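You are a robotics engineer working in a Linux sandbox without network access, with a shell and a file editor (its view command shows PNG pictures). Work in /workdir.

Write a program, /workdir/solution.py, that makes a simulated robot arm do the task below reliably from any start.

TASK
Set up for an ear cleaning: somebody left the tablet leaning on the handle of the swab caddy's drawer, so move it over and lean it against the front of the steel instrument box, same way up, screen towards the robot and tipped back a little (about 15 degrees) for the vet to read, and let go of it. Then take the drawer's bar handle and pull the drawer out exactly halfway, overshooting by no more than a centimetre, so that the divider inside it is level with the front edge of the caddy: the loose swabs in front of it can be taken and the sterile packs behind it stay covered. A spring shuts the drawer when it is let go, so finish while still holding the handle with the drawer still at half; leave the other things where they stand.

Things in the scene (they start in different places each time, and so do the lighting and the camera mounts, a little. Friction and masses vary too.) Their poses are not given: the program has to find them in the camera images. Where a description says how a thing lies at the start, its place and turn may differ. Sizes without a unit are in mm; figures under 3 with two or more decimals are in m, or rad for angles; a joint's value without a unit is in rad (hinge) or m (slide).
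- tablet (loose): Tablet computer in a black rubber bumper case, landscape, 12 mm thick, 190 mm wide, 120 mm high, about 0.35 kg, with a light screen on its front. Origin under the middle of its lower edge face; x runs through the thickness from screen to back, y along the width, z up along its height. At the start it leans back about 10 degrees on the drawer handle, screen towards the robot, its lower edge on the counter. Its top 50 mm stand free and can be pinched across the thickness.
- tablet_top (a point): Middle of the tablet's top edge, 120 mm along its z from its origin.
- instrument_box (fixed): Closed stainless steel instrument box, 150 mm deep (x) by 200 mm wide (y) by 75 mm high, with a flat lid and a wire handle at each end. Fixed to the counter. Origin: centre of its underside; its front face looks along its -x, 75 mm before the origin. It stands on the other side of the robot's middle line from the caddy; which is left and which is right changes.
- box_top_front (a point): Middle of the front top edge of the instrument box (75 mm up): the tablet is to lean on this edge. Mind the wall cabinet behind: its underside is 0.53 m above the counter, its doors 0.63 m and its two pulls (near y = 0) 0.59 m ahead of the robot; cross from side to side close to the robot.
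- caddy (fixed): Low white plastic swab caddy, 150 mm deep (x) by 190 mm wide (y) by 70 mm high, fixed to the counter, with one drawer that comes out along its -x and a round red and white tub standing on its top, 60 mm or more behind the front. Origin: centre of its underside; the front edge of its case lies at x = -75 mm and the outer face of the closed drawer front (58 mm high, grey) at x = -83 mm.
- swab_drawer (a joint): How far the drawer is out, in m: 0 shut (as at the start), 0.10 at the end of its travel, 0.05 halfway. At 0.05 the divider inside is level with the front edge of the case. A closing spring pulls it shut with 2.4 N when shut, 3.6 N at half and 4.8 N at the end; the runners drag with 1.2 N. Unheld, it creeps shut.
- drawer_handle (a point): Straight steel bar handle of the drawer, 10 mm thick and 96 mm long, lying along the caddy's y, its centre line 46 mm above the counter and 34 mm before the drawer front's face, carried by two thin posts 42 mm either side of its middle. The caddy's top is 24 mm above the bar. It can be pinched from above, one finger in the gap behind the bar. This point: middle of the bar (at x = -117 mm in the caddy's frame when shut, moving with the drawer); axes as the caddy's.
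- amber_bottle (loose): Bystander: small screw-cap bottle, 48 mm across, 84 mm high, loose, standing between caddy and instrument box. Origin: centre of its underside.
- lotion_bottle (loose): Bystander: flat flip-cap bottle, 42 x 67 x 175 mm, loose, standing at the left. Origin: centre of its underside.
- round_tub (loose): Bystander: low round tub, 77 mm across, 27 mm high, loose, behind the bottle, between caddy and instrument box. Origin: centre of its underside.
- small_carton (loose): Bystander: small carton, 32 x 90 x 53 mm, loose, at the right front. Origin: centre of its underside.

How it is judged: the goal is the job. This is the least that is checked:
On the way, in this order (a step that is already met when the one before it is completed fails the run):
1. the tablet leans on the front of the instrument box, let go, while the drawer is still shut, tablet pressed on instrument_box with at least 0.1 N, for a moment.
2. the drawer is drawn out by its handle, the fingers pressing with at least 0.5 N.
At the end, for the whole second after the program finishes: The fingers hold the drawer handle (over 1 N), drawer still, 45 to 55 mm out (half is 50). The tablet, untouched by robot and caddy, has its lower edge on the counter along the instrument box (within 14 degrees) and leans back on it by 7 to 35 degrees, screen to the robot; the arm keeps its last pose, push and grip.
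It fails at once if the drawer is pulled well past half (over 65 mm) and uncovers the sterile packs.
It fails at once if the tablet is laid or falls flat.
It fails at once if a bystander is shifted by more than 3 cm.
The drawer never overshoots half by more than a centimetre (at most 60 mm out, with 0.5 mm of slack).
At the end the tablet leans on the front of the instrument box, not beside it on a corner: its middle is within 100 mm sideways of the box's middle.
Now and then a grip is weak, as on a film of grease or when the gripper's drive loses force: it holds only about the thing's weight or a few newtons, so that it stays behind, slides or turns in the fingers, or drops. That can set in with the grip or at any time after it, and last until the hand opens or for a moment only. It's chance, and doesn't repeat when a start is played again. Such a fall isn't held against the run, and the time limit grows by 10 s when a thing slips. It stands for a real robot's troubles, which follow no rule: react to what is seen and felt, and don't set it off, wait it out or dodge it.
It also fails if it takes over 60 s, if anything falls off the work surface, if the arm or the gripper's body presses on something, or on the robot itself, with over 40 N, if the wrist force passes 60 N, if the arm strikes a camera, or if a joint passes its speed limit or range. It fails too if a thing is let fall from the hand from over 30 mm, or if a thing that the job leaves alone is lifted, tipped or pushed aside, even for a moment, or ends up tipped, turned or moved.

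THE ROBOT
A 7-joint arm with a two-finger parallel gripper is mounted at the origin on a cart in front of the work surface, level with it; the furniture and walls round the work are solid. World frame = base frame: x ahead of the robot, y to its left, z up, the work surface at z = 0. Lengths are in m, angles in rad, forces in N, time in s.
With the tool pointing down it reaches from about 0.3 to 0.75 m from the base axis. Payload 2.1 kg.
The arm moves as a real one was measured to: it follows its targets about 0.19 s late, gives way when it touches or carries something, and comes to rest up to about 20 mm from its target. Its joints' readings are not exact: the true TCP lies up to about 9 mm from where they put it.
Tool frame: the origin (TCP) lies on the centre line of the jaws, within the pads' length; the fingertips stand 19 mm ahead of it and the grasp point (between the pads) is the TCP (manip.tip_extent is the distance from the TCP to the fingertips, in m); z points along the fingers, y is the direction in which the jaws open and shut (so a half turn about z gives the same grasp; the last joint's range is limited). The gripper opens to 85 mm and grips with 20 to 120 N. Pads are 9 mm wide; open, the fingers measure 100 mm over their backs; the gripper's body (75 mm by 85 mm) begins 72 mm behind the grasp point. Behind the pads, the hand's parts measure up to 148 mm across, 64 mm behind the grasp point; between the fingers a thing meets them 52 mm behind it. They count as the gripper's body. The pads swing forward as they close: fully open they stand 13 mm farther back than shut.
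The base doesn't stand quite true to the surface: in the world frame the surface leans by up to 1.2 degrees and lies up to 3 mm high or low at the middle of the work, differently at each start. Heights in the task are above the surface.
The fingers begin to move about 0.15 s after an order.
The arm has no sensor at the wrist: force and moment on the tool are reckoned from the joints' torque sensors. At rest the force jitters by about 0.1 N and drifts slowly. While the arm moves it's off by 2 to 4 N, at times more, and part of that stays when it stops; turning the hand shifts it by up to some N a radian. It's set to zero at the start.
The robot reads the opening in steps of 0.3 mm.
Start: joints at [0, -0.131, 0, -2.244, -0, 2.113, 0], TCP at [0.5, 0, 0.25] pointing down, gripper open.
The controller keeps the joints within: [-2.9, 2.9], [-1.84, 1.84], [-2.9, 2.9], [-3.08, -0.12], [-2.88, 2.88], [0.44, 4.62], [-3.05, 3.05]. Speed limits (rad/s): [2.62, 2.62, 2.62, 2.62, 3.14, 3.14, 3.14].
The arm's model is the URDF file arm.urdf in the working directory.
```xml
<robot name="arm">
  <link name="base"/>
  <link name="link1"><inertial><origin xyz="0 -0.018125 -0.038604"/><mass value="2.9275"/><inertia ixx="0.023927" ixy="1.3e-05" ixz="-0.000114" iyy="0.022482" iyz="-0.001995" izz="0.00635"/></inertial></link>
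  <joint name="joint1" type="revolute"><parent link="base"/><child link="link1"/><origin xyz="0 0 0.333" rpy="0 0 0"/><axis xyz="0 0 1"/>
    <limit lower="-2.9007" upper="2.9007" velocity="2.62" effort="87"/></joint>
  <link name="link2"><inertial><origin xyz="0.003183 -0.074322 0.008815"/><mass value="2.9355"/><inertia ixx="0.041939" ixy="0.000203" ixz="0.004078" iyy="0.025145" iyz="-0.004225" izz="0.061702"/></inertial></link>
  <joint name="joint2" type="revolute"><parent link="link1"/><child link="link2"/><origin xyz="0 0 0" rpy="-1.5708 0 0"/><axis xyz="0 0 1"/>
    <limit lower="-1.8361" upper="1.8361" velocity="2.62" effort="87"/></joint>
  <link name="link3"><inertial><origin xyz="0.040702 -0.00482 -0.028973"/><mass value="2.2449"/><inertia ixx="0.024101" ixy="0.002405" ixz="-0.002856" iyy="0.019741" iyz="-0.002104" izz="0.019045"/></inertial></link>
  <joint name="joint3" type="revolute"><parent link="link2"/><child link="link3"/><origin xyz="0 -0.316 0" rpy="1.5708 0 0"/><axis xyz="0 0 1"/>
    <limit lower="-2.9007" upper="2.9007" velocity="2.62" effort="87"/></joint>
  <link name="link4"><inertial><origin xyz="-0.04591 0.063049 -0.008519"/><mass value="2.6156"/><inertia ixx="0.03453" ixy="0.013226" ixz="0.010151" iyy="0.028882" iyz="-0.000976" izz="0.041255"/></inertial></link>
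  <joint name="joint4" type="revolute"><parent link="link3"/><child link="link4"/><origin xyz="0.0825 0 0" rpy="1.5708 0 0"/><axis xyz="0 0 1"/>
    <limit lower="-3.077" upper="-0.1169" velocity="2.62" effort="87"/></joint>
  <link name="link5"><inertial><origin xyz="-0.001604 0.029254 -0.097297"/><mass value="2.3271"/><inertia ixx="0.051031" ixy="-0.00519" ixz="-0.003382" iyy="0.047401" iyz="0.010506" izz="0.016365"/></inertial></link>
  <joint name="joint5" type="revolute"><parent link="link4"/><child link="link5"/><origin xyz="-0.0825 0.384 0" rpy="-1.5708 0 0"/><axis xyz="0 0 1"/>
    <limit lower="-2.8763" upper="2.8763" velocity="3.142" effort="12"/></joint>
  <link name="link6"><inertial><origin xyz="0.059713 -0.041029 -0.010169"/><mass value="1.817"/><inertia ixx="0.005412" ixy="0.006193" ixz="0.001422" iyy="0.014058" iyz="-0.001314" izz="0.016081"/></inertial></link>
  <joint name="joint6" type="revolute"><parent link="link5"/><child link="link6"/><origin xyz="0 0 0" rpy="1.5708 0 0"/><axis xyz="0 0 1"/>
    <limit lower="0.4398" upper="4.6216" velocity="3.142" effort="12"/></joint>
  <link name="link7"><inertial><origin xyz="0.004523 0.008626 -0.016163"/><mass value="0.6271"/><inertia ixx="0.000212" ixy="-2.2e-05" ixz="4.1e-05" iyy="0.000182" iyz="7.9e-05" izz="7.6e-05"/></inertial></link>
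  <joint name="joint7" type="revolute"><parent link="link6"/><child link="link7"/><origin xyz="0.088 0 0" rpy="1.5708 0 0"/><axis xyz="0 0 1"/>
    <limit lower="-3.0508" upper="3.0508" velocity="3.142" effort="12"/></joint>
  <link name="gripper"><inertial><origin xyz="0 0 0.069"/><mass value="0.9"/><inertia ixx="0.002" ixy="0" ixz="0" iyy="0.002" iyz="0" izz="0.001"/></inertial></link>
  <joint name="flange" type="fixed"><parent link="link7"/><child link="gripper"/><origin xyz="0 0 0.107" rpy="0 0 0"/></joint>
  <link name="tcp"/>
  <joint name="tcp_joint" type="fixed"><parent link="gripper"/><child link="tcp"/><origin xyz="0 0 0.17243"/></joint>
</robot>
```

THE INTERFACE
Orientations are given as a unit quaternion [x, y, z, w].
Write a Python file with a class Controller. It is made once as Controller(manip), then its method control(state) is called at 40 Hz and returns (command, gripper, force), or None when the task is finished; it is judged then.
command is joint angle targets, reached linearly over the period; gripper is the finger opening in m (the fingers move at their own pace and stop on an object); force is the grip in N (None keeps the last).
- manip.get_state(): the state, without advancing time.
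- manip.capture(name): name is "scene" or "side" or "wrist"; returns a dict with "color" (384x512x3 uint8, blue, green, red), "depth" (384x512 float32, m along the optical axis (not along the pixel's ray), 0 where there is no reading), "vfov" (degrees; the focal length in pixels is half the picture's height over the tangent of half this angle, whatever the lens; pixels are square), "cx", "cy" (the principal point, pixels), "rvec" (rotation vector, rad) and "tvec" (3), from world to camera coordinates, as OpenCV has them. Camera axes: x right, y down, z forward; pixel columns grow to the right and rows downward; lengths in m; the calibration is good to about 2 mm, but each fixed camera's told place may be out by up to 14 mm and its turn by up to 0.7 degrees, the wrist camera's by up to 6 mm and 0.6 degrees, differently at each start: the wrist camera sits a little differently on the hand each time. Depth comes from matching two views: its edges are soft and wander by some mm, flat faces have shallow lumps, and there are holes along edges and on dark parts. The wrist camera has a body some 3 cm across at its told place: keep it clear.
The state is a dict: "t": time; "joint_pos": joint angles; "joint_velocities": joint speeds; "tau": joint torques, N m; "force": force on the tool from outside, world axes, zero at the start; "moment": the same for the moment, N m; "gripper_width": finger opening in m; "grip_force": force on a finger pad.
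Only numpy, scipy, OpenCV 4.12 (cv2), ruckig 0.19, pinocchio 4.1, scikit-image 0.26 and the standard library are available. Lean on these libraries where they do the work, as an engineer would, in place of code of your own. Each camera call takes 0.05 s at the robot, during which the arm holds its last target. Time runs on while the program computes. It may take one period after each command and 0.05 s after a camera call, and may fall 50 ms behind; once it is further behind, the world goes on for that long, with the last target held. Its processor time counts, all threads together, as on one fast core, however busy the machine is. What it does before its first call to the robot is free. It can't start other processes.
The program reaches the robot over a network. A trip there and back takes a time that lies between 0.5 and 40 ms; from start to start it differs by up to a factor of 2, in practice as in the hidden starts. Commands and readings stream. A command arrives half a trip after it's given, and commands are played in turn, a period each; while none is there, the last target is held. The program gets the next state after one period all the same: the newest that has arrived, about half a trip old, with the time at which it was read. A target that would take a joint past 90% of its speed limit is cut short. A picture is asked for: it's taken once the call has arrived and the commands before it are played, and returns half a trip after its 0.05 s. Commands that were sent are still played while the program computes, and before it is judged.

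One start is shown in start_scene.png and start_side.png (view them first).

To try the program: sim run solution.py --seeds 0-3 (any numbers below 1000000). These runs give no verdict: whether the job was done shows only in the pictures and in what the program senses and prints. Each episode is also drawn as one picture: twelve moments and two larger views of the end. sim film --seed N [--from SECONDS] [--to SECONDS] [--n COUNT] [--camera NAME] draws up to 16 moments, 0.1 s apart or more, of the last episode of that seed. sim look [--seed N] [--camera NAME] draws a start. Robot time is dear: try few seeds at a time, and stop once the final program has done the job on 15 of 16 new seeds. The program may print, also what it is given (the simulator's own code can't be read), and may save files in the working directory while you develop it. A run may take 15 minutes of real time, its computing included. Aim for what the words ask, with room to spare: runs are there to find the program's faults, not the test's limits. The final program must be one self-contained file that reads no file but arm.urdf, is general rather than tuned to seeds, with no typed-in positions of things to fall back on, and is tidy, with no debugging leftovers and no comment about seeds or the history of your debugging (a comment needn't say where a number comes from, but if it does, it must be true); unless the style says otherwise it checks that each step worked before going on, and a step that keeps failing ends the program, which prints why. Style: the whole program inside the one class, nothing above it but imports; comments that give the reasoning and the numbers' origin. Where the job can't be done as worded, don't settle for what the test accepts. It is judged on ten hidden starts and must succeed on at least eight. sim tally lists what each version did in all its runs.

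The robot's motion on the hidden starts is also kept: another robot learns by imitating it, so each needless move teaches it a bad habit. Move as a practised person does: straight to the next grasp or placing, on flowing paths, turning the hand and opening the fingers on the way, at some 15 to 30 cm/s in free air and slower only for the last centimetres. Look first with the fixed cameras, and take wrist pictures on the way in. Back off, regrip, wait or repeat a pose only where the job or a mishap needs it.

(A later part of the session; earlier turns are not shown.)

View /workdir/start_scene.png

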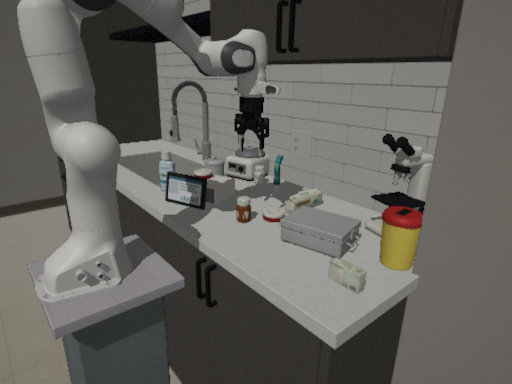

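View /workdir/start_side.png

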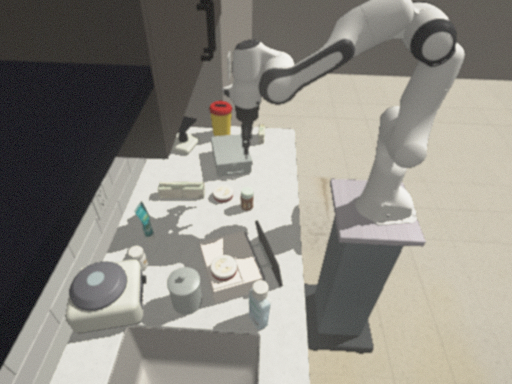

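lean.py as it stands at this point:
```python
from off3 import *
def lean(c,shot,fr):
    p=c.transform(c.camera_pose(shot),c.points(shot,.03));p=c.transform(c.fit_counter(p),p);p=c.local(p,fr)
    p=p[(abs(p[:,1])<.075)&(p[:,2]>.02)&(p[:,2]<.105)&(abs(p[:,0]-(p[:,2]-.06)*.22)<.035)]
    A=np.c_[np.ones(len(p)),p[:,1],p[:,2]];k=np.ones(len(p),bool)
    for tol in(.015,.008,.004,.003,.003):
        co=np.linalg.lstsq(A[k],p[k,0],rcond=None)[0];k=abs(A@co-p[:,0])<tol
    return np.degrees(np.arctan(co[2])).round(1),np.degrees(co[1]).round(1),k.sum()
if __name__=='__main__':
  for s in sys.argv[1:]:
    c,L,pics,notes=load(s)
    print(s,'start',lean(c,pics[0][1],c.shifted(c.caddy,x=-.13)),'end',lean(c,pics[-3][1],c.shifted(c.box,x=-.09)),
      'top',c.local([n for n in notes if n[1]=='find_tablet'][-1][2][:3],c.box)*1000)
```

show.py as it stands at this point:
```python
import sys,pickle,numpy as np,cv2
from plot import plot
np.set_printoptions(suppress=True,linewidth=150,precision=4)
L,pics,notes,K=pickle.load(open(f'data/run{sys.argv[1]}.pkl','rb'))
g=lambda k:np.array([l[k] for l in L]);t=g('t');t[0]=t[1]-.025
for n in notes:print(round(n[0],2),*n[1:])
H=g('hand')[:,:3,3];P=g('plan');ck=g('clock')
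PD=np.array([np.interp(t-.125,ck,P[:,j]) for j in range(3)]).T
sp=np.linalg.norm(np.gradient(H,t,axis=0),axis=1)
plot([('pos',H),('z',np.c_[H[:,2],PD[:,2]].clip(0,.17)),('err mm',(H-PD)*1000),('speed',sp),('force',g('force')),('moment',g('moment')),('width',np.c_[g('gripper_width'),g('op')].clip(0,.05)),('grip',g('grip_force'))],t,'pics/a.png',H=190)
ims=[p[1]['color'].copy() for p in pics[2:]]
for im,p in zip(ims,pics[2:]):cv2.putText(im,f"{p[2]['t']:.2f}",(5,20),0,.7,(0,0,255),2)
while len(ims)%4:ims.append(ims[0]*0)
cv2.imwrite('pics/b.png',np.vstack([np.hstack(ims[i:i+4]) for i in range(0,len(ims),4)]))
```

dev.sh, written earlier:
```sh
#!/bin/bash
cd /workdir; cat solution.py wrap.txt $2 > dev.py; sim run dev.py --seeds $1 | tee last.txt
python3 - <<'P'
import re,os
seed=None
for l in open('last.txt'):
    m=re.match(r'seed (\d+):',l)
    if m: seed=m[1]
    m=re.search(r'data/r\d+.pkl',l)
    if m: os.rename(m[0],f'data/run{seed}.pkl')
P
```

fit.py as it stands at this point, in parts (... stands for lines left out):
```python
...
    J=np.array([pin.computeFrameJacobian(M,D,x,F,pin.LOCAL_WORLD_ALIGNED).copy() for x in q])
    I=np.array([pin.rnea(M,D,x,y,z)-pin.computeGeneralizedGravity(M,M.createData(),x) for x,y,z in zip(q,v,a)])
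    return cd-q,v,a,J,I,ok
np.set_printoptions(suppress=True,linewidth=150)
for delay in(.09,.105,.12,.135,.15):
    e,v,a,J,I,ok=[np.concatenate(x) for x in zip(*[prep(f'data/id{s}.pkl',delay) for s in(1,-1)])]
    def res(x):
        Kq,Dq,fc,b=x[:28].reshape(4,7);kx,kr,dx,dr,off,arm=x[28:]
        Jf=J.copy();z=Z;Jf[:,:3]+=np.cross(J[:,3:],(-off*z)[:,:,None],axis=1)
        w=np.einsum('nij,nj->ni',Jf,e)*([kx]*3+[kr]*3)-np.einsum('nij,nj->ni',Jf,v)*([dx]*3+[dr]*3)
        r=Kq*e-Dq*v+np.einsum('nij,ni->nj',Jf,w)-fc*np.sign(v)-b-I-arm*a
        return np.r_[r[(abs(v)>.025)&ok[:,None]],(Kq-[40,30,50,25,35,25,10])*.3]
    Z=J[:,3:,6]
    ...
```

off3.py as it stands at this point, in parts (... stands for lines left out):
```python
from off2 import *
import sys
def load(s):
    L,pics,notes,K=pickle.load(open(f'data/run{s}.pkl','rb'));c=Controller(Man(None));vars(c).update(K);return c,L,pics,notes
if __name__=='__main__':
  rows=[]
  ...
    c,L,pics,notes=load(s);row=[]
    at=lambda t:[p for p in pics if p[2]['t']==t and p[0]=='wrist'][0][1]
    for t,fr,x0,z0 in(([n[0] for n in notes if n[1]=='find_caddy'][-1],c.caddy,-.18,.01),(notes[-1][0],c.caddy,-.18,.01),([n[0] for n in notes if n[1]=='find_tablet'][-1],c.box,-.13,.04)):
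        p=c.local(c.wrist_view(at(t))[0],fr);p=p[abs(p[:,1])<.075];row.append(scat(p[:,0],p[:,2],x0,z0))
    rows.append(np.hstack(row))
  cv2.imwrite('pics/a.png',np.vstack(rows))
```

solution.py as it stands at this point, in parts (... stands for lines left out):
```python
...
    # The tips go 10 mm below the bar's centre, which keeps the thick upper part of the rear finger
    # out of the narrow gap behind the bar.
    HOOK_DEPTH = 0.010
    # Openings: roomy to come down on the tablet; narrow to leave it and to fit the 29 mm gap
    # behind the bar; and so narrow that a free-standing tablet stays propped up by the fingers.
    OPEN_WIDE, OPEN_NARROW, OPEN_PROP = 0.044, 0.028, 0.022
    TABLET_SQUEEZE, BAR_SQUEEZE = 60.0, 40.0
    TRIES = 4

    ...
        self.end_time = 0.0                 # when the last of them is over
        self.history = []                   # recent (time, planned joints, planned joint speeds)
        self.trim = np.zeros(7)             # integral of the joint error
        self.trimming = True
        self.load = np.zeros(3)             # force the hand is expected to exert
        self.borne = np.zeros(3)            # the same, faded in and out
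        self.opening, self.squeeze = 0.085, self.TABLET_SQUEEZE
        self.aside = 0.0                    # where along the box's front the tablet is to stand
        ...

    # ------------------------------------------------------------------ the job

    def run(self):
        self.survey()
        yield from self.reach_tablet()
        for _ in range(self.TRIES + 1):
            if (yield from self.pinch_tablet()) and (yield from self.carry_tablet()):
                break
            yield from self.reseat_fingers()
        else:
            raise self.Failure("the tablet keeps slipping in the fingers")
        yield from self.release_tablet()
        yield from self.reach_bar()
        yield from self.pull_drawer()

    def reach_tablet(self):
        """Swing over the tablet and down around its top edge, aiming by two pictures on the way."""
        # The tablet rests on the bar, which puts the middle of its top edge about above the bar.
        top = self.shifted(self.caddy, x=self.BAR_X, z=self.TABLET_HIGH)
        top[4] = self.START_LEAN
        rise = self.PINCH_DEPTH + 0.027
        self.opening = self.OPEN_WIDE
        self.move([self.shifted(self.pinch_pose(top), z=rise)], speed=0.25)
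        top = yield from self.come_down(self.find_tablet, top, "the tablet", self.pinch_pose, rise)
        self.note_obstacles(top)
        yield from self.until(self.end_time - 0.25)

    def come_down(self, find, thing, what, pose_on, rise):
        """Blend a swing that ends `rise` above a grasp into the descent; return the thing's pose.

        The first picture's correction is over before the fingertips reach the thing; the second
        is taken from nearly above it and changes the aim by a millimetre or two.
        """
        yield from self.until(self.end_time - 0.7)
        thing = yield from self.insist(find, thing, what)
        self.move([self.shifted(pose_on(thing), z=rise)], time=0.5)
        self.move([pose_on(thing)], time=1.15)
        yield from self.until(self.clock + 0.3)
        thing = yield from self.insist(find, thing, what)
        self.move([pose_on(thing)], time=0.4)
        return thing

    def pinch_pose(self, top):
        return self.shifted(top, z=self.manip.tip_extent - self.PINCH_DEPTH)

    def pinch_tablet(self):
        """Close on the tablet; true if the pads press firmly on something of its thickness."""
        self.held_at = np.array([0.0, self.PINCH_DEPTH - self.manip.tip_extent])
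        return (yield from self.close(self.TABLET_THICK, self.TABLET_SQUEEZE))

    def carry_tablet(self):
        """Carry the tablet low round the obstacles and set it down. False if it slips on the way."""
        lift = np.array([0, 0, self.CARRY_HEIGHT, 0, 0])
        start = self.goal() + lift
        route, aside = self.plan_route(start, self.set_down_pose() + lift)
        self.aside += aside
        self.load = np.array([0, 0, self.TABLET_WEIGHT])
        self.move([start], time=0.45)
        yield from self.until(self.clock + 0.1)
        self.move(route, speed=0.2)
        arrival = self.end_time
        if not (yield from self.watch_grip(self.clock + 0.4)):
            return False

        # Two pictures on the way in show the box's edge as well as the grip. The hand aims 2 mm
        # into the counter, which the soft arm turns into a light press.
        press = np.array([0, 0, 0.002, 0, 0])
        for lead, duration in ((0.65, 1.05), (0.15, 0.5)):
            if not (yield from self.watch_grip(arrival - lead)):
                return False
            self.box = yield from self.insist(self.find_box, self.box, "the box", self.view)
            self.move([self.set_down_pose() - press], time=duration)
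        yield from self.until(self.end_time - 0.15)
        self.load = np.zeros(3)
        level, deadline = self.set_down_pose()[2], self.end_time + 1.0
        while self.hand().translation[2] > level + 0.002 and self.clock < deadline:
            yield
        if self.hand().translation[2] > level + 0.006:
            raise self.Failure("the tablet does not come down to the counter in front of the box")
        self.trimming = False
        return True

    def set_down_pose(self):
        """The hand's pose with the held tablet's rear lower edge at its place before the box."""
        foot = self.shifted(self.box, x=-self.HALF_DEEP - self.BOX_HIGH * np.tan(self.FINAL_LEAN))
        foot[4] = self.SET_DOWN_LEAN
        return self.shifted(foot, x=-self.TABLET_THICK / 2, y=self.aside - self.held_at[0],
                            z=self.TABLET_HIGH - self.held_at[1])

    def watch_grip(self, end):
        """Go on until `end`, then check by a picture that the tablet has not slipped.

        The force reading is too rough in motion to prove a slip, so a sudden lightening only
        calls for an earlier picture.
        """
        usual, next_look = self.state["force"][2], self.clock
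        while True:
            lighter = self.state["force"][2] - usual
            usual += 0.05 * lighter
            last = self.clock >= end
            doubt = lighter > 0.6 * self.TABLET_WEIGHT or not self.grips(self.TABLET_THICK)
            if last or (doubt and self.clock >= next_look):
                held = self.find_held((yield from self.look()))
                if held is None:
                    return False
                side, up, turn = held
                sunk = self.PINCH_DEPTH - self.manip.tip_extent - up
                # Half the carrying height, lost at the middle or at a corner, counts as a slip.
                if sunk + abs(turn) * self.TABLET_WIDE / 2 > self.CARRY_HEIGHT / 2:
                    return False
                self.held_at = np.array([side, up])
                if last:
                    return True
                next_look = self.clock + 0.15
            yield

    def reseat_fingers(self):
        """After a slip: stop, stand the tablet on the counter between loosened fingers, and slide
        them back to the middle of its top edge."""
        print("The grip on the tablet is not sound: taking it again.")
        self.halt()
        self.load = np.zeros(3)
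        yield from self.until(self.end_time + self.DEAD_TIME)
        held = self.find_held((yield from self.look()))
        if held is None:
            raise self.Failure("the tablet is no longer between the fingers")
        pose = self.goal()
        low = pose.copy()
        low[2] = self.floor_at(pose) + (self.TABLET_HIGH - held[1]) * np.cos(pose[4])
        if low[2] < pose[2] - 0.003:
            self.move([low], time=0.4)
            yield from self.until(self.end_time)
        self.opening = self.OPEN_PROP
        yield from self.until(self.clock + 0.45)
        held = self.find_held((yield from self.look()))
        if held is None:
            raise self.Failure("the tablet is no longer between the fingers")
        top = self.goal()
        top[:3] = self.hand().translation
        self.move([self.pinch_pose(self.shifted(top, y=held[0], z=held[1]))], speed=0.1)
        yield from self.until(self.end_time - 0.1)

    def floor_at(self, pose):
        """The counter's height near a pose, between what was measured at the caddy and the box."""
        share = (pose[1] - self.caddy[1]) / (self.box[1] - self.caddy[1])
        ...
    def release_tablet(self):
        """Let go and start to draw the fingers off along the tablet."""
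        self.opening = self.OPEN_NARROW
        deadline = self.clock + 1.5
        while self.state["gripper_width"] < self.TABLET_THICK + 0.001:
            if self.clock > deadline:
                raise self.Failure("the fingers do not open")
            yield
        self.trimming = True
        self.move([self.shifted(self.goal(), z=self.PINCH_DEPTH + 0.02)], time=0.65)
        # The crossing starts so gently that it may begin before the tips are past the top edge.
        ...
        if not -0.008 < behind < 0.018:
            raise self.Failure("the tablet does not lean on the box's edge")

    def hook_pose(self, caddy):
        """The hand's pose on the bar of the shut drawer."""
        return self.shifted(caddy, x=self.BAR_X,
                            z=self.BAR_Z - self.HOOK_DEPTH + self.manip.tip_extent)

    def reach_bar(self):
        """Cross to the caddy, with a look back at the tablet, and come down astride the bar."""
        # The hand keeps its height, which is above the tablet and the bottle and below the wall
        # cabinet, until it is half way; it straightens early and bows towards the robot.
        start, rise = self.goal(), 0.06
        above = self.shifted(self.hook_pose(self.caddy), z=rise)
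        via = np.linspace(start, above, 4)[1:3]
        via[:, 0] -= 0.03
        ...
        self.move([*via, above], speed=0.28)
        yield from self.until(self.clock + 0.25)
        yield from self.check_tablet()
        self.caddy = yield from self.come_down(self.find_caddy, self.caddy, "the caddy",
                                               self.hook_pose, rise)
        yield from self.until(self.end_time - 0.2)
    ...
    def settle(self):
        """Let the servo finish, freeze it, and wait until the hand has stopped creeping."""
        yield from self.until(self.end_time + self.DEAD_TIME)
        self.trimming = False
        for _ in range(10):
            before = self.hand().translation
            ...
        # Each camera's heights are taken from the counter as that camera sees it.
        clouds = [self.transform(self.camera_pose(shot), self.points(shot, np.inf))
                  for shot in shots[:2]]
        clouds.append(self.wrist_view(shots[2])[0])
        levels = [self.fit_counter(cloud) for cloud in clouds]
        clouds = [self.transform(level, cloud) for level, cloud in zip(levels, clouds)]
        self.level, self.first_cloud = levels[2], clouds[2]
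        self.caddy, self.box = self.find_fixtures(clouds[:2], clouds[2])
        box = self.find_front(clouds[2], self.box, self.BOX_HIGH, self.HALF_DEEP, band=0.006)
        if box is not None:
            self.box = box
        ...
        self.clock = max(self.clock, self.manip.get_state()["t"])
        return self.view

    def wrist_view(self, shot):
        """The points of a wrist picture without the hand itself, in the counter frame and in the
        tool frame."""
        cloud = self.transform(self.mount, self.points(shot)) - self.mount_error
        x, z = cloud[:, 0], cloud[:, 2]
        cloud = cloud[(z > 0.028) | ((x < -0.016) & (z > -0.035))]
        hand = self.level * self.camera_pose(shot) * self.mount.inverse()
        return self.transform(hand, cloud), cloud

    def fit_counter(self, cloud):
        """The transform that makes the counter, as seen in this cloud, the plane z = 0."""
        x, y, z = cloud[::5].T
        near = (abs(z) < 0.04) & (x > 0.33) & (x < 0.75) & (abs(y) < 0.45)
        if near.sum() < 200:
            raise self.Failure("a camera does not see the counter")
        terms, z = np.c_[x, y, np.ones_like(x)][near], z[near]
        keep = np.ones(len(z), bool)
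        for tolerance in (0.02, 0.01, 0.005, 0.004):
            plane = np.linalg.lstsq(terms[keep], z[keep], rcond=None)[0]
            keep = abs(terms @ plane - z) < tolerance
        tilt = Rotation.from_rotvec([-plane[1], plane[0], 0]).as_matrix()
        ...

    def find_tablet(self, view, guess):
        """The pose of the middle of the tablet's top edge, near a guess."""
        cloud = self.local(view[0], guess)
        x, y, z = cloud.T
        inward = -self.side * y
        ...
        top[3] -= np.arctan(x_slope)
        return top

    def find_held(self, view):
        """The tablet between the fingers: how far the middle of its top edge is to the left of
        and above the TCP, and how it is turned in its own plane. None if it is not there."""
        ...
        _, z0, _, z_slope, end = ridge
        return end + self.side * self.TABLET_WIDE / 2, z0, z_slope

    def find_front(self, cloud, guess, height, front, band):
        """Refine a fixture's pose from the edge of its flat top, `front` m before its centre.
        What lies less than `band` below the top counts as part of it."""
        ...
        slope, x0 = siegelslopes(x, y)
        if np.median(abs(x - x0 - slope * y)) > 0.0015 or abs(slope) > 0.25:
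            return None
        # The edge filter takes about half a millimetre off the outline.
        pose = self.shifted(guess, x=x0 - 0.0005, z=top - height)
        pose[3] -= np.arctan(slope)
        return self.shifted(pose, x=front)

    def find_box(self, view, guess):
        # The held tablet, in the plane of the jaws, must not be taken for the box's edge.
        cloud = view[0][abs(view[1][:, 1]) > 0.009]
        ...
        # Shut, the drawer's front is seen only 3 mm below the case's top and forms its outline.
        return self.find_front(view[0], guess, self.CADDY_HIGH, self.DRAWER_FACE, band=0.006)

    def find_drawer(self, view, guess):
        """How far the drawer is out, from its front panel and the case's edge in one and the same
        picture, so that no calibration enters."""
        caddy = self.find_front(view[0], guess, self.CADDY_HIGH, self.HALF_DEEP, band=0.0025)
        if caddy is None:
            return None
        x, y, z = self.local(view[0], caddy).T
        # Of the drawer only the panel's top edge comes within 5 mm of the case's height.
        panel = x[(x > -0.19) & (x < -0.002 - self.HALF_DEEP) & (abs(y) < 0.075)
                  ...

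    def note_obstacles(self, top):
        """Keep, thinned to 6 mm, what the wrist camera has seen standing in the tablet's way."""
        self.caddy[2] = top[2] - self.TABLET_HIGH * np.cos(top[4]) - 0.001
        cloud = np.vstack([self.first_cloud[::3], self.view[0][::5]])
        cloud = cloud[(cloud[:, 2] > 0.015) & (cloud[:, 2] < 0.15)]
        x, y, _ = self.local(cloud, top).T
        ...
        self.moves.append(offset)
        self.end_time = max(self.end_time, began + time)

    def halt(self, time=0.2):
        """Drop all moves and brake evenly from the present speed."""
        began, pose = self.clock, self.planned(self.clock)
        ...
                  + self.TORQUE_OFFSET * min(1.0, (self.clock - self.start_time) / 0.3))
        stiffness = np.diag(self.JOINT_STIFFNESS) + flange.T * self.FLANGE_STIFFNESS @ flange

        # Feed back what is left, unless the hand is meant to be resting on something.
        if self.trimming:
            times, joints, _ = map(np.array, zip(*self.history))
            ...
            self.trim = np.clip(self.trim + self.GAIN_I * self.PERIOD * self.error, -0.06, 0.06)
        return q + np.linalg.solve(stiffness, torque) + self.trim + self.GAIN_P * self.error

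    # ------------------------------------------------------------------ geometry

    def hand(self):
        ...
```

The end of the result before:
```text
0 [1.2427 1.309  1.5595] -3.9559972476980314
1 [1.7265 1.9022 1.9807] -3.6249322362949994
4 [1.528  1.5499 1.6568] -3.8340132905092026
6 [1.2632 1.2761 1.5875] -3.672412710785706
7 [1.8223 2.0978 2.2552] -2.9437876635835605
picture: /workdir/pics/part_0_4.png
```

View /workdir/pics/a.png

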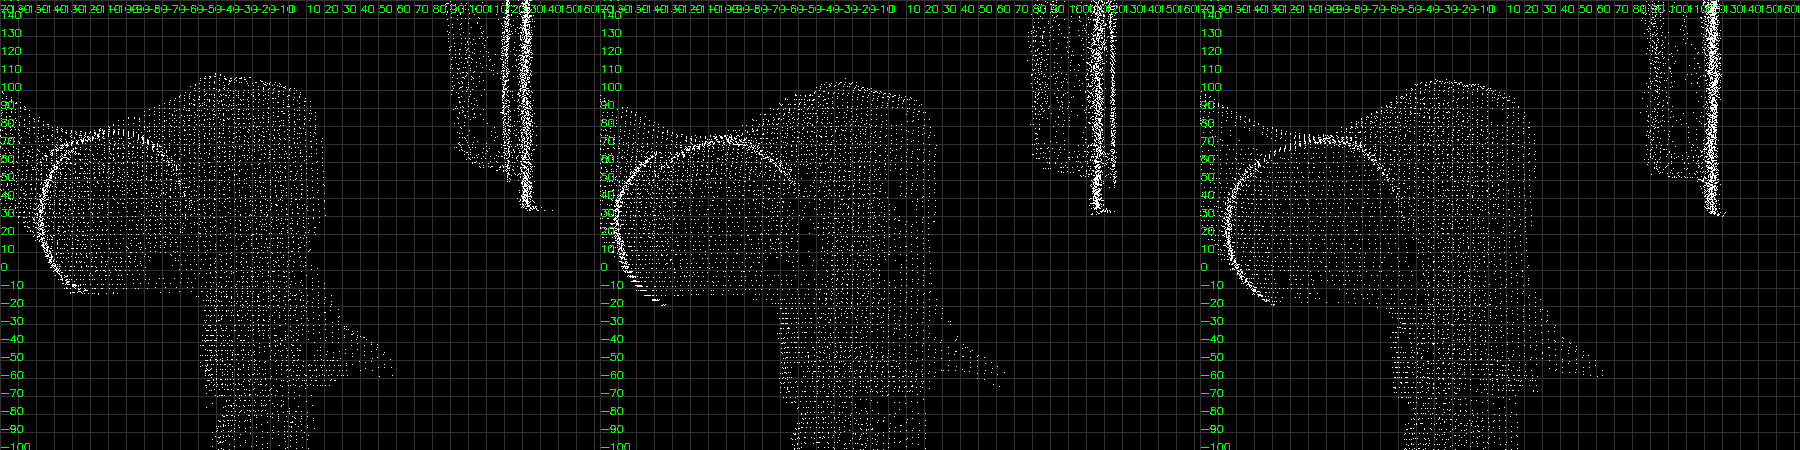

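```bash
cd /workdir; python3 - <<'E'
s=open('solution.py').read()
def rep(a,b):
    global s
    assert s.count(a)==1,(s.count(a),a)
    s=s.replace(a,b)
def block(a,b,new):
    global s
    i=s.index(a);j=s.index(b,i);s=s[:i]+new+s[j:]
block('    # Openings: roomy','    TABLET_SQUEEZE','''    # Openings: roomy, to come down on the tablet; and narrow, which fits the 29 mm gap behind the
    # bar and still props up a tablet that stands free between the fingers.
    OPEN_WIDE, OPEN_NARROW = 0.044, 0.028
''')
rep('        self.trimming = True\n        self.load = np.zeros(3)             # force','        self.steered = np.eye(6)            # the directions in which that error is corrected\n        self.load = np.zeros(3)             # force')
block('    def run(self):','    def set_down_pose','''    def run(self):
        self.survey()
        yield from self.reach_tablet()
        for attempt in range(self.TRIES):
            if attempt:
                yield from self.reseat_fingers()
            if (yield from self.carry_tablet()):
                break
        else:
            raise self.Failure("the tablet keeps slipping in the fingers")
        yield from self.release_tablet()
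        yield from self.reach_bar()
        yield from self.pull_drawer()

    def reach_tablet(self):
        """Swing over the tablet and down around its top edge, aiming by two pictures on the way."""
        # The tablet rests on the bar, which puts the middle of its top edge about above the bar.
        top = self.shifted(self.caddy, x=self.BAR_X, z=self.TABLET_HIGH)
        top[4] = self.START_LEAN
        rise = self.PINCH_DEPTH + 0.027
        self.opening = self.OPEN_WIDE
        self.move([self.shifted(self.pinch_pose(top), z=rise)], speed=0.25)
        # The descent starts as the swing slows, and the fingertips reach the top edge only when
        # the swing and the first picture's correction are over.
        yield from self.until(self.end_time - 0.7)
        top = yield from self.insist(self.find_tablet, top, "the tablet")
        self.move([self.shifted(self.pinch_pose(top), z=rise)], time=0.5)
        self.move([self.pinch_pose(top)], time=1.15)
        yield from self.until(self.clock + 0.45)
        top = yield from self.insist(self.find_tablet, top, "the tablet")
        self.move([self.pinch_pose(top)], time=0.4)
        self.note_obstacles(top)

        # The tablet shows where the bar is, to within a few millimetres, for the way back.
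        across = self.local(self.caddy[:3], top)[1]
        self.caddy = self.shifted(np.r_[top[:4], 0.0], x=-self.BAR_X - 0.002, y=across,
                                  z=0.001 - self.TABLET_HIGH)
        yield from self.until(self.end_time - 0.2)

    def pinch_pose(self, top):
        return self.shifted(top, z=self.manip.tip_extent - self.PINCH_DEPTH)

    def carry_tablet(self):
        """Pinch the tablet, carry it low round the obstacles and set it down before the box.
        False if the grip is poor or slips."""
        # While the fingers close, note how the tablet sits in them and plan the way.
        self.opening, self.squeeze = 0.0, self.TABLET_SQUEEZE
        yield from self.until(self.clock + 0.25)
        self.seat = yield from self.insist(self.find_held, None, "the tablet between the fingers")
        lift = np.array([0, 0, self.CARRY_HEIGHT, 0, 0])
        start = self.goal() + lift
        route, aside = self.plan_route(start, self.set_down_pose() + lift)
        if not (yield from self.await_grip(self.TABLET_THICK, 0.45)):
            return False

        self.aside += aside
        self.load = np.array([0, 0, self.TABLET_WEIGHT])
        self.move([start], time=0.45)
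        yield from self.until(self.clock + 0.1)
        self.move(route, speed=0.2)
        arrival = self.end_time
        self.usual_force = self.state["force"][2]
        # The grip is looked at as soon as the tablet is up, and then about twice a second.
        for moment in np.arange(self.clock + 0.3, arrival - 0.9, 0.5):
            if not (yield from self.watch_grip(moment)):
                return False

        # The last two pictures also show the box's edge. The hand aims 2 mm into the counter,
        # which the soft arm turns into a light press.
        press = np.array([0, 0, 0.002, 0, 0])
        for lead, duration in ((0.65, 1.05), (0.15, 0.5)):
            if not (yield from self.watch_grip(arrival - lead)):
                return False
            self.box = yield from self.insist(self.find_box, self.box, "the box", self.view)
            self.move([self.set_down_pose() - press], time=duration)
        yield from self.until(self.end_time - 0.15)
        self.load = np.zeros(3)
        level, deadline = self.set_down_pose()[2], self.end_time + 1.0
        while self.hand().translation[2] > level + 0.002 and self.clock < deadline:
            yield
        if self.hand().translation[2] > level + 0.006:
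            raise self.Failure("the tablet does not come down to the counter in front of the box")
        return True

''')
rep('''y=self.aside - self.held_at[0],
                            z=self.TABLET_HIGH - self.held_at[1])''','''y=self.aside - self.seat[0],
                            z=self.TABLET_HIGH - self.seat[1])''')
block('    def watch_grip','    def floor_at','''    def watch_grip(self, end):
        """Go on until `end`, then check by a picture that the tablet has not slipped.

        In motion the force reading wanders by 2 N, so a small lightening only calls for an early
        picture. Losing the whole weight, or the pads' pressure, is a slip for certain.
        """
        next_look = self.clock + 0.1
        while True:
            lighter = self.state["force"][2] - self.usual_force
            self.usual_force += 0.05 * lighter
            if lighter > self.TABLET_WEIGHT or not self.grips(self.TABLET_THICK):
                return False
            last = self.clock >= end
            if last or (lighter > 2.0 and self.clock >= next_look):
                held = self.find_held((yield from self.look()))
                if held is None:
                    return False
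                _, sunk, turned = abs(held - self.seat)
                # Half the carrying height, lost at the middle or at a corner, counts as a slip.
                if sunk + turned * self.TABLET_WIDE / 2 > self.CARRY_HEIGHT / 2:
                    return False
                if last:
                    self.seat[0] = held[0]
                    return True
                next_look = self.clock + 0.15
            yield

    def reseat_fingers(self):
        """After a slip: stop, stand the tablet on the counter between loosened fingers, and slide
        them back to the middle of its top edge."""
        print("The grip on the tablet is not sound: taking it again.")
        self.halt()
        self.load = np.zeros(3)
        yield from self.until(self.end_time)
        held = yield from self.insist(self.find_held, None, "the tablet, which left the fingers")
        low = self.goal()
        low[2] = self.floor_at(low) + (self.TABLET_HIGH - held[1]) * np.cos(low[4])
        if low[2] < self.goal()[2] - 0.003:
            self.move([low], time=0.4)
            yield from self.until(self.end_time - 0.1)
        self.opening = self.OPEN_NARROW
        yield from self.until(self.clock + 0.4)
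        held = yield from self.insist(self.find_held, None, "the tablet, which left the fingers")
        top = self.shifted(np.r_[self.view[0].translation, low[3:]], y=held[0], z=held[1])
        self.move([self.pinch_pose(top)], speed=0.12)
        yield from self.until(self.end_time - 0.15)

''')
rep('''        deadline = self.clock + 1.5
''','''        self.steered = np.zeros((6, 6))
        deadline = self.clock + 1.5
''')
rep('''        self.trimming = True
        self.move([self.shifted(self.goal(), z=self.PINCH''','''        self.steered = np.eye(6)
        self.move([self.shifted(self.goal(), z=self.PINCH''')
block('    def hook_pose','    def reach_bar','''    def hook_pose(self):
        """The hand's pose on the bar of the shut drawer."""
        return self.shifted(self.caddy, x=self.BAR_X,
                            z=self.BAR_Z - self.HOOK_DEPTH + self.manip.tip_extent)

''')
rep('self.hook_pose(self.caddy)','self.hook_pose()')
block('        self.caddy = yield from self.come_down','    def grips','''        yield from self.until(self.end_time - 0.6)
        self.move([self.hook_pose()], time=1.1)
        # The fingers hide the bar until the hand is nearly above it; they have 9 mm of room on
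        # either side, so the aim can wait until then.
        yield from self.until(self.clock + 0.45)
        self.caddy = yield from self.insist(self.find_caddy, self.caddy, "the drawer's handle")
        self.move([self.hook_pose()], time=0.4)
        yield from self.until(self.end_time - 0.15)

    def pull_drawer(self):
        """Draw the drawer out to half, measuring it with the wrist camera on the way and at rest."""
        inward = self.axes(self.caddy)[:, 0]
        along = np.r_[inward, 0, 0, 0]
        out = 0.0
        for _ in range(self.TRIES):
            if not self.grips(self.BAR_THICK):
                yield from self.pinch_bar()
            # The runners guide the hand now: correcting it across them would only strain them.
            self.steered = np.outer(along, along)
            self.aim_pull(self.hand(), out, time=0.5 + 13 * abs(self.HALF_OUT - out))
            # A long pull is measured and aimed afresh once the drawer is well out.
            midway = self.end_time - 0.45 if out < self.HALF_OUT / 2 else np.inf
            while self.clock < self.end_time:
                planned = self.BAR_X - self.local(self.planned(self.clock)[:3], self.caddy)[0]
                self.load = -inward * (self.PULL_SHUT + self.PULL_RATE * max(planned, 0.0))
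                if self.clock >= midway:
                    midway = np.inf
                    out = self.find_drawer((yield from self.look()), self.caddy)
                    if out is not None and self.grips(self.BAR_THICK):
                        self.aim_pull(self.view[0], out, time=0.4)
                yield
            yield from self.settle()
            out = yield from self.insist(self.find_drawer, self.caddy, "the open drawer")
            # Half of the 5 mm tolerance is kept for the error of that measurement.
            if abs(out - self.HALF_OUT) < 0.0025 and self.grips(self.BAR_THICK):
                print(f"Done: the tablet leans on the box; the drawer is {out * 1000:.1f} mm out.")
                return
        raise self.Failure(f"the drawer cannot be held at half ({out * 1000:.1f} mm out)")

    def aim_pull(self, hand, out, time):
        """Move to half, given that the drawer was `out` with the hand at `hand`."""
        goal = self.goal()
        shift = self.local(hand.translation, goal)[0] + out - self.HALF_OUT
        # Whatever the camera says, never go 6 mm past where the joint readings put half.
        limit = self.local(self.hook_pose()[:3], goal)[0] - self.HALF_OUT - 0.006
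        self.move([self.shifted(goal, x=max(shift, limit))], time=time)

    def pinch_bar(self):
        """Close on the bar. After a poor grip the fingers open only so far that the rear one keeps
        the drawer hooked."""
        for _ in range(self.TRIES):
            if self.opening == 0.0:
                print("The grip on the handle is not sound: taking it again.")
                self.opening = self.OPEN_NARROW
                yield from self.until(self.clock + 0.3)
            self.opening, self.squeeze = 0.0, self.BAR_SQUEEZE
            if (yield from self.await_grip(self.BAR_THICK, 0.7)):
                return
        raise self.Failure("the fingers get no firm hold of the drawer's handle")

    def await_grip(self, thickness, patience):
        deadline = self.clock + patience
        while not self.grips(thickness) and self.clock < deadline:
            yield
        return self.grips(thickness)

''')
rep('''        self.trimming = False
        for _ in range(10)''','''        self.steered = np.zeros((6, 6))
        for _ in range(10)''')
rep('''        clouds.append(self.wrist_view(shots[2])[0])''','''        clouds.append(self.surroundings(self.wrist_view(shots[2])))''')
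rep('''self.find_front(clouds[2], self.box, self.BOX_HIGH, self.HALF_DEEP, band=0.006)''','''self.find_lid(clouds[2], self.box)''')
block('    def wrist_view','    def fit_counter','''    def wrist_view(self, shot):
        """A wrist picture as the TCP's frame at that moment and the points in that frame."""
        hand = self.level * self.camera_pose(shot) * self.mount.inverse()
        return hand, self.transform(self.mount, self.points(shot)) - self.mount_error

    @staticmethod
    def clear_of_hand(cloud):
        """Which points of the tool frame lie beyond the fingertips or on the camera's side of the
        fingers."""
        x, _, z = cloud.T
        return (z > 0.028) | ((x < -0.016) & (z > -0.035))

    def surroundings(self, view, skip=0.0):
        """A view's points in the counter frame, without the hand and without what lies within
        `skip` of the plane between the jaws."""
        hand, cloud = view
        return self.transform(hand, cloud[self.clear_of_hand(cloud) & (abs(cloud[:, 1]) >= skip)])

''')
rep('cloud = self.local(view[0], guess)','cloud = self.local(self.surroundings(view), guess)')
block('    def find_held','    def find_front','''    def find_held(self, view, _=None):
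        """The tablet between the fingers: how far the middle of its top edge is to the left of
        and above the TCP, and how it is turned in its own plane. None if it is not there."""
        cloud = view[1]
        _, y, z = cloud.T
        # Between the pads the camera sees a narrow strip of the edge as well.
        edge = (abs(y) < np.where(self.clear_of_hand(cloud), 0.018, 0.0035)) & (abs(z) < 0.035)
        ridge = self.fit_ridge(cloud[edge] @ self.hand_axes().T)
        if ridge is None:
            return None
        _, z0, _, z_slope, end = ridge
        return np.array([end + self.side * self.TABLET_WIDE / 2, z0, z_slope])

''')
rep('''        # The edge filter takes about half a millimetre off the outline.
        pose = self.shifted(guess, x=x0 - 0.0005, z''','''        pose = self.shifted(guess, x=x0, z''')
block('    def find_box','    def find_drawer','''    def find_lid(self, cloud, guess):
        # The lid's edge is rounded: its flat part ends 2 mm short of the box's front.
        return self.find_front(cloud, guess, self.BOX_HIGH, self.HALF_DEEP - 0.002, band=0.006)

    def find_box(self, view, guess):
        """The box's pose, seen past the held tablet, which must not be taken for its edge."""
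        return self.find_lid(self.surroundings(view, skip=0.009), guess)

    def find_caddy(self, view, guess):
        """The caddy's pose from the shut drawer's front, whose top is 3 mm below the case's, and
        then, front to back, from the bar itself."""
        cloud = self.surroundings(view)
        caddy = self.find_front(cloud, guess, self.CADDY_HIGH, self.DRAWER_FACE, band=0.006)
        if caddy is None:
            return None
        x, y, z = self.local(cloud, caddy).T
        # The bar's upper side, between its posts.
        bar = x[(abs(x - self.BAR_X) < 0.01) & (abs(y) < 0.028)
                & (abs(z - self.BAR_Z - self.BAR_THICK / 2) < 0.004)]
        return self.shifted(caddy, x=np.median(bar) - self.BAR_X) if len(bar) > 30 else caddy

''')
rep('''        caddy = self.find_front(view[0], guess, self.CADDY_HIGH, self.HALF_DEEP, band=0.0025)''','''        cloud = self.surroundings(view)
        caddy = self.find_front(cloud, guess, self.CADDY_HIGH, self.HALF_DEEP, band=0.0025)''')
rep('self.local(view[0], caddy).T','self.local(cloud, caddy).T')
rep('''        self.caddy[2] = top[2] - self.TABLET_HIGH * np.cos(top[4]) - 0.001
''','')
rep('self.view[0][::5]','self.surroundings(self.view)[::5]')
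rep('def halt(self, time=0.2)','def halt(self, time=0.15)')
block('        # Feed back what is left','    # ------------------------------------------------------------------ geometry','''        # Feed back what is left, except in directions in which the hand rests on something.
        times, joints, _ = map(np.array, zip(*self.history))
        due = [np.interp(self.state["t"] - self.DEAD_TIME, times, row) for row in joints.T]
        error = due - self.state["joint_pos"]
        error -= np.linalg.pinv(tcp) @ (np.eye(6) - self.steered) @ tcp @ error
        self.trim = np.clip(self.trim + self.GAIN_I * self.PERIOD * error, -0.06, 0.06)
        return q + np.linalg.solve(stiffness, torque) + self.trim + self.GAIN_P * error

''')
open('solution.py','w').write(s)
E
sed -i "s/'held_at'/'seat'/" wrap.txt; sed -i 's/c.wrist_view(at(t))\[0\]/c.surroundings(c.wrist_view(at(t)))/' off3.py
cat > fit2.py <<'E'
exec(open('fit.py').read().split('np.set_print')[0])
np.set_printoptions(suppress=True,linewidth=150,precision=2)
def prep2(s,delay):
    f=f'data/run{s}.pkl';e,v,a,J,I,ok=prep(f,delay);L=pickle.load(open(f,'rb'))[0][1:]
    gf=np.array([l['grip_force'] for l in L]);free=np.convolve(gf>0,np.ones(9),'same')==0
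    return e,v,a,J,I,ok&free
for s in (0,1,4,6,7):
  for delay in(.115,):
    e,v,a,J,I,ok=prep2(s,delay);Z=J[:,3:,6]
    Jf=J.copy();Jf[:,:3]+=np.cross(J[:,3:],(-.172*Z)[:,:,None],axis=1)
    w=np.einsum('nij,nj->ni',Jf,e)*np.repeat([340,11],3)-np.einsum('nij,nj->ni',Jf,v)*np.repeat([27,1.2],3)
    r=np.array([40,28,50,24,35,25,10])*e-np.array([5.2,6.2,4,5,3.8,2.2,1])*v+np.einsum('nij,ni->nj',Jf,w)-I
    o=[]
    for j in range(7):
        k=ok&(abs(v[:,j])>.02);A=np.c_[np.sign(v[k,j]),np.ones(k.sum())];c=np.linalg.lstsq(A,r[k,j],rcond=None)[0];o.append([*c,np.std(A@c-r[k,j])])
    print(s,*np.array(o).T)
E
python3 fit2.py
```

```bash
cd /workdir; ./dev.sh 0; ./dev.sh 2-3; python3 lean.py 0 2 3; python3 show.py 2;python3 show.py 3; python3 show.py 0
```

View /workdir/pics/a.png

```text
0 [0.44 1.04 0.   0.94 0.63 0.77 0.51] [ 0.44 -0.94  0.    0.67 -0.02  0.03  0.03] [0.15 0.2   nan 0.13 0.04 0.1  0.06]
1 [0.38 1.06 0.   0.89 0.63 0.8  0.49] [-0.38 -0.96  0.    0.59  0.17 -0.06  0.06] [0.15 0.19  nan 0.14 0.08 0.11 0.07]
4 [0.51 1.15 0.   0.9  0.6  0.81 0.51] [ 0.51 -1.2   0.    0.65 -0.06  0.03 -0.03] [0.17 0.22  nan 0.15 0.06 0.09 0.07]
6 [0.28 0.9  0.   0.84 0.6  0.78 0.4 ] [ 0.28 -1.01  0.    0.69 -0.05  0.04  0.01] [0.12 0.16  nan 0.13 0.04 0.08 0.04]
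7 [0.47 0.99 0.   0.92 0.66 0.85 0.45] [-0.47 -0.98  0.    0.64  0.31 -0.01  0.23] [0.15 0.19  nan 0.12 0.06 0.08 0.09]
numpy/_core/_methods.py:222: RuntimeWarning: Degrees of freedom <= 0 for slice
  ret = _var(a, axis=axis, dtype=dtype, out=out, ddof=ddof,
numpy/_core/_methods.py:180: RuntimeWarning: invalid value encountered in divide
  arrmean = um.true_divide(arrmean, div, out=arrmean,
numpy/_core/_methods.py:214: RuntimeWarning: invalid value encountered in scalar divide
  ret = ret.dtype.type(ret / rcount)
```

```text
seed 0: ran (14.97 s, 0.13 s of it while the program computed)
  peaks (forces smoothed over 0.04 s; joint_speed as a share of its limit): {'wrist_N': 11.72, 'joint_speed': 0.35}
  printed:
    Done: the tablet leans on the box; the drawer is 51.1 mm out.
    data/r359018.pkl
seed 0 drawn, picture: /workdir/pics/film_16_0.png
1 run
seed 2: ran (12.53 s, 0.07 s of it while the program computed)
  peaks (forces smoothed over 0.04 s; joint_speed as a share of its limit): {'wrist_N': 10.76, 'joint_speed': 0.32}
  printed:
    Done: the tablet leans on the box; the drawer is 49.3 mm out.
    data/r360728.pkl
seed 3: ran (14.11 s, 0.08 s of it while the program computed)
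  peaks (forces smoothed over 0.04 s; joint_speed as a share of its limit): {'wrist_N': 6.19, 'joint_speed': 0.32}
  printed:
    Done: the tablet leans on the box; the drawer is 50.5 mm out.
    data/r354672.pkl
seed 2 drawn, picture: /workdir/pics/film_18_2.png
seed 3 drawn, picture: /workdir/pics/film_18_3.png
2 run
0 start (np.float64(0.0), np.float64(0.0), np.int64(0)) end (np.float64(13.8), np.float64(0.4), np.int64(906)) top [-72.5158   1.247  117.6562]
2 start (np.float64(9.6), np.float64(31.7), np.int64(18)) end (np.float64(14.5), np.float64(-1.4), np.int64(699)) top [-70.8464   2.1353 116.5103]
3 start (np.float64(11.2), np.float64(-0.9), np.int64(1370)) end (np.float64(14.9), np.float64(0.4), np.int64(245)) top [-76.3479  -4.5254 116.9939]
1.52 find_tablet [ 0.4447  0.2239  0.1204 -0.3381  0.1745]
2.05 find_tablet [ 0.4444  0.2258  0.1204 -0.334   0.1745]
2.81 find_held [0.0005 0.0117 0.0038]
3.37 find_held [0.0009 0.0114 0.0051]
3.88 find_held [0.0005 0.0114 0.0054]
4.38 find_held [0.0005 0.0115 0.0058]
4.87 find_held [0.0009 0.0115 0.006 ]
5.28 find_held [0.0005 0.0114 0.0049]
5.28 find_box [ 0.5581 -0.1842  0.0002 -0.2812  0.    ]
5.8 find_held [0.0009 0.0114 0.0044]
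5.8 find_box [ 0.5605 -0.1855 -0.0009 -0.2899  0.    ]
6.99 find_tablet [ 0.4932 -0.1632  0.1156 -0.2755  0.2618]
8.76 find_caddy [ 0.5504  0.1872  0.0019 -0.3412  0.    ]
10.28 find_drawer None
10.99 find_drawer 0.04931176782466258
1.79 find_tablet [ 0.4437 -0.2766  0.1184  0.0514  0.1745]
2.33 find_tablet [ 0.4442 -0.2784  0.1159  0.0669  0.1745]
3.1 find_held [ 0.0005  0.0123 -0.0094]
3.67 find_held [ 0.0002  0.012  -0.0106]
4.18 find_held [ 0.0006  0.0121 -0.0108]
4.67 find_held [ 0.0002  0.0121 -0.0095]
5.18 find_held [-0.0002  0.0121 -0.009 ]
5.67 find_held [-0.0006  0.0121 -0.0097]
6.27 find_held [ 0.0003  0.012  -0.0102]
6.27 find_box [ 0.5591  0.2553  0.0029 -0.2055  0.    ]
6.78 find_held [ 0.0006  0.012  -0.0118]
6.78 find_box [ 0.5655  0.2546  0.0034 -0.198   0.    ]
7.97 find_tablet [ 0.4897  0.2651  0.1204 -0.2147  0.2618]
10.28 find_caddy [ 0.558  -0.2731 -0.0035  0.067   0.    ]
11.82 find_drawer None
12.54 find_drawer 0.05051785214036743
1.79 find_tablet [ 0.3893  0.2885  0.1237 -0.429   0.1745]
2.33 find_tablet [ 0.3883  0.2908  0.1247 -0.4269  0.1745]
3.1 find_held [0.0002 0.0122 0.0205]
3.67 find_held [0.0002 0.0119 0.0235]
4.18 find_held [0.0001 0.0119 0.0222]
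4.67 find_held [0.0002 0.0119 0.0229]
5.17 find_held [-0.0002  0.0117  0.0229]
5.68 find_held [0.0003 0.0117 0.0233]
5.68 find_box [ 0.5168 -0.101  -0.0009  0.1293  0.    ]
6.2 find_held [-0.0002  0.0116  0.0229]
6.2 find_box [ 0.5177 -0.1013 -0.0022  0.1236  0.    ]
7.39 find_tablet [ 0.4455 -0.109   0.1155  0.1326  0.2618]
9.18 find_caddy [ 0.4838  0.231   0.006  -0.4437  0.    ]
10.72 find_drawer -0.0011472067162639349
11.47 find_drawer 0.053987385619741826
12.38 find_drawer 0.05369124464184606
13.4 find_drawer 0.051082550095515114
```

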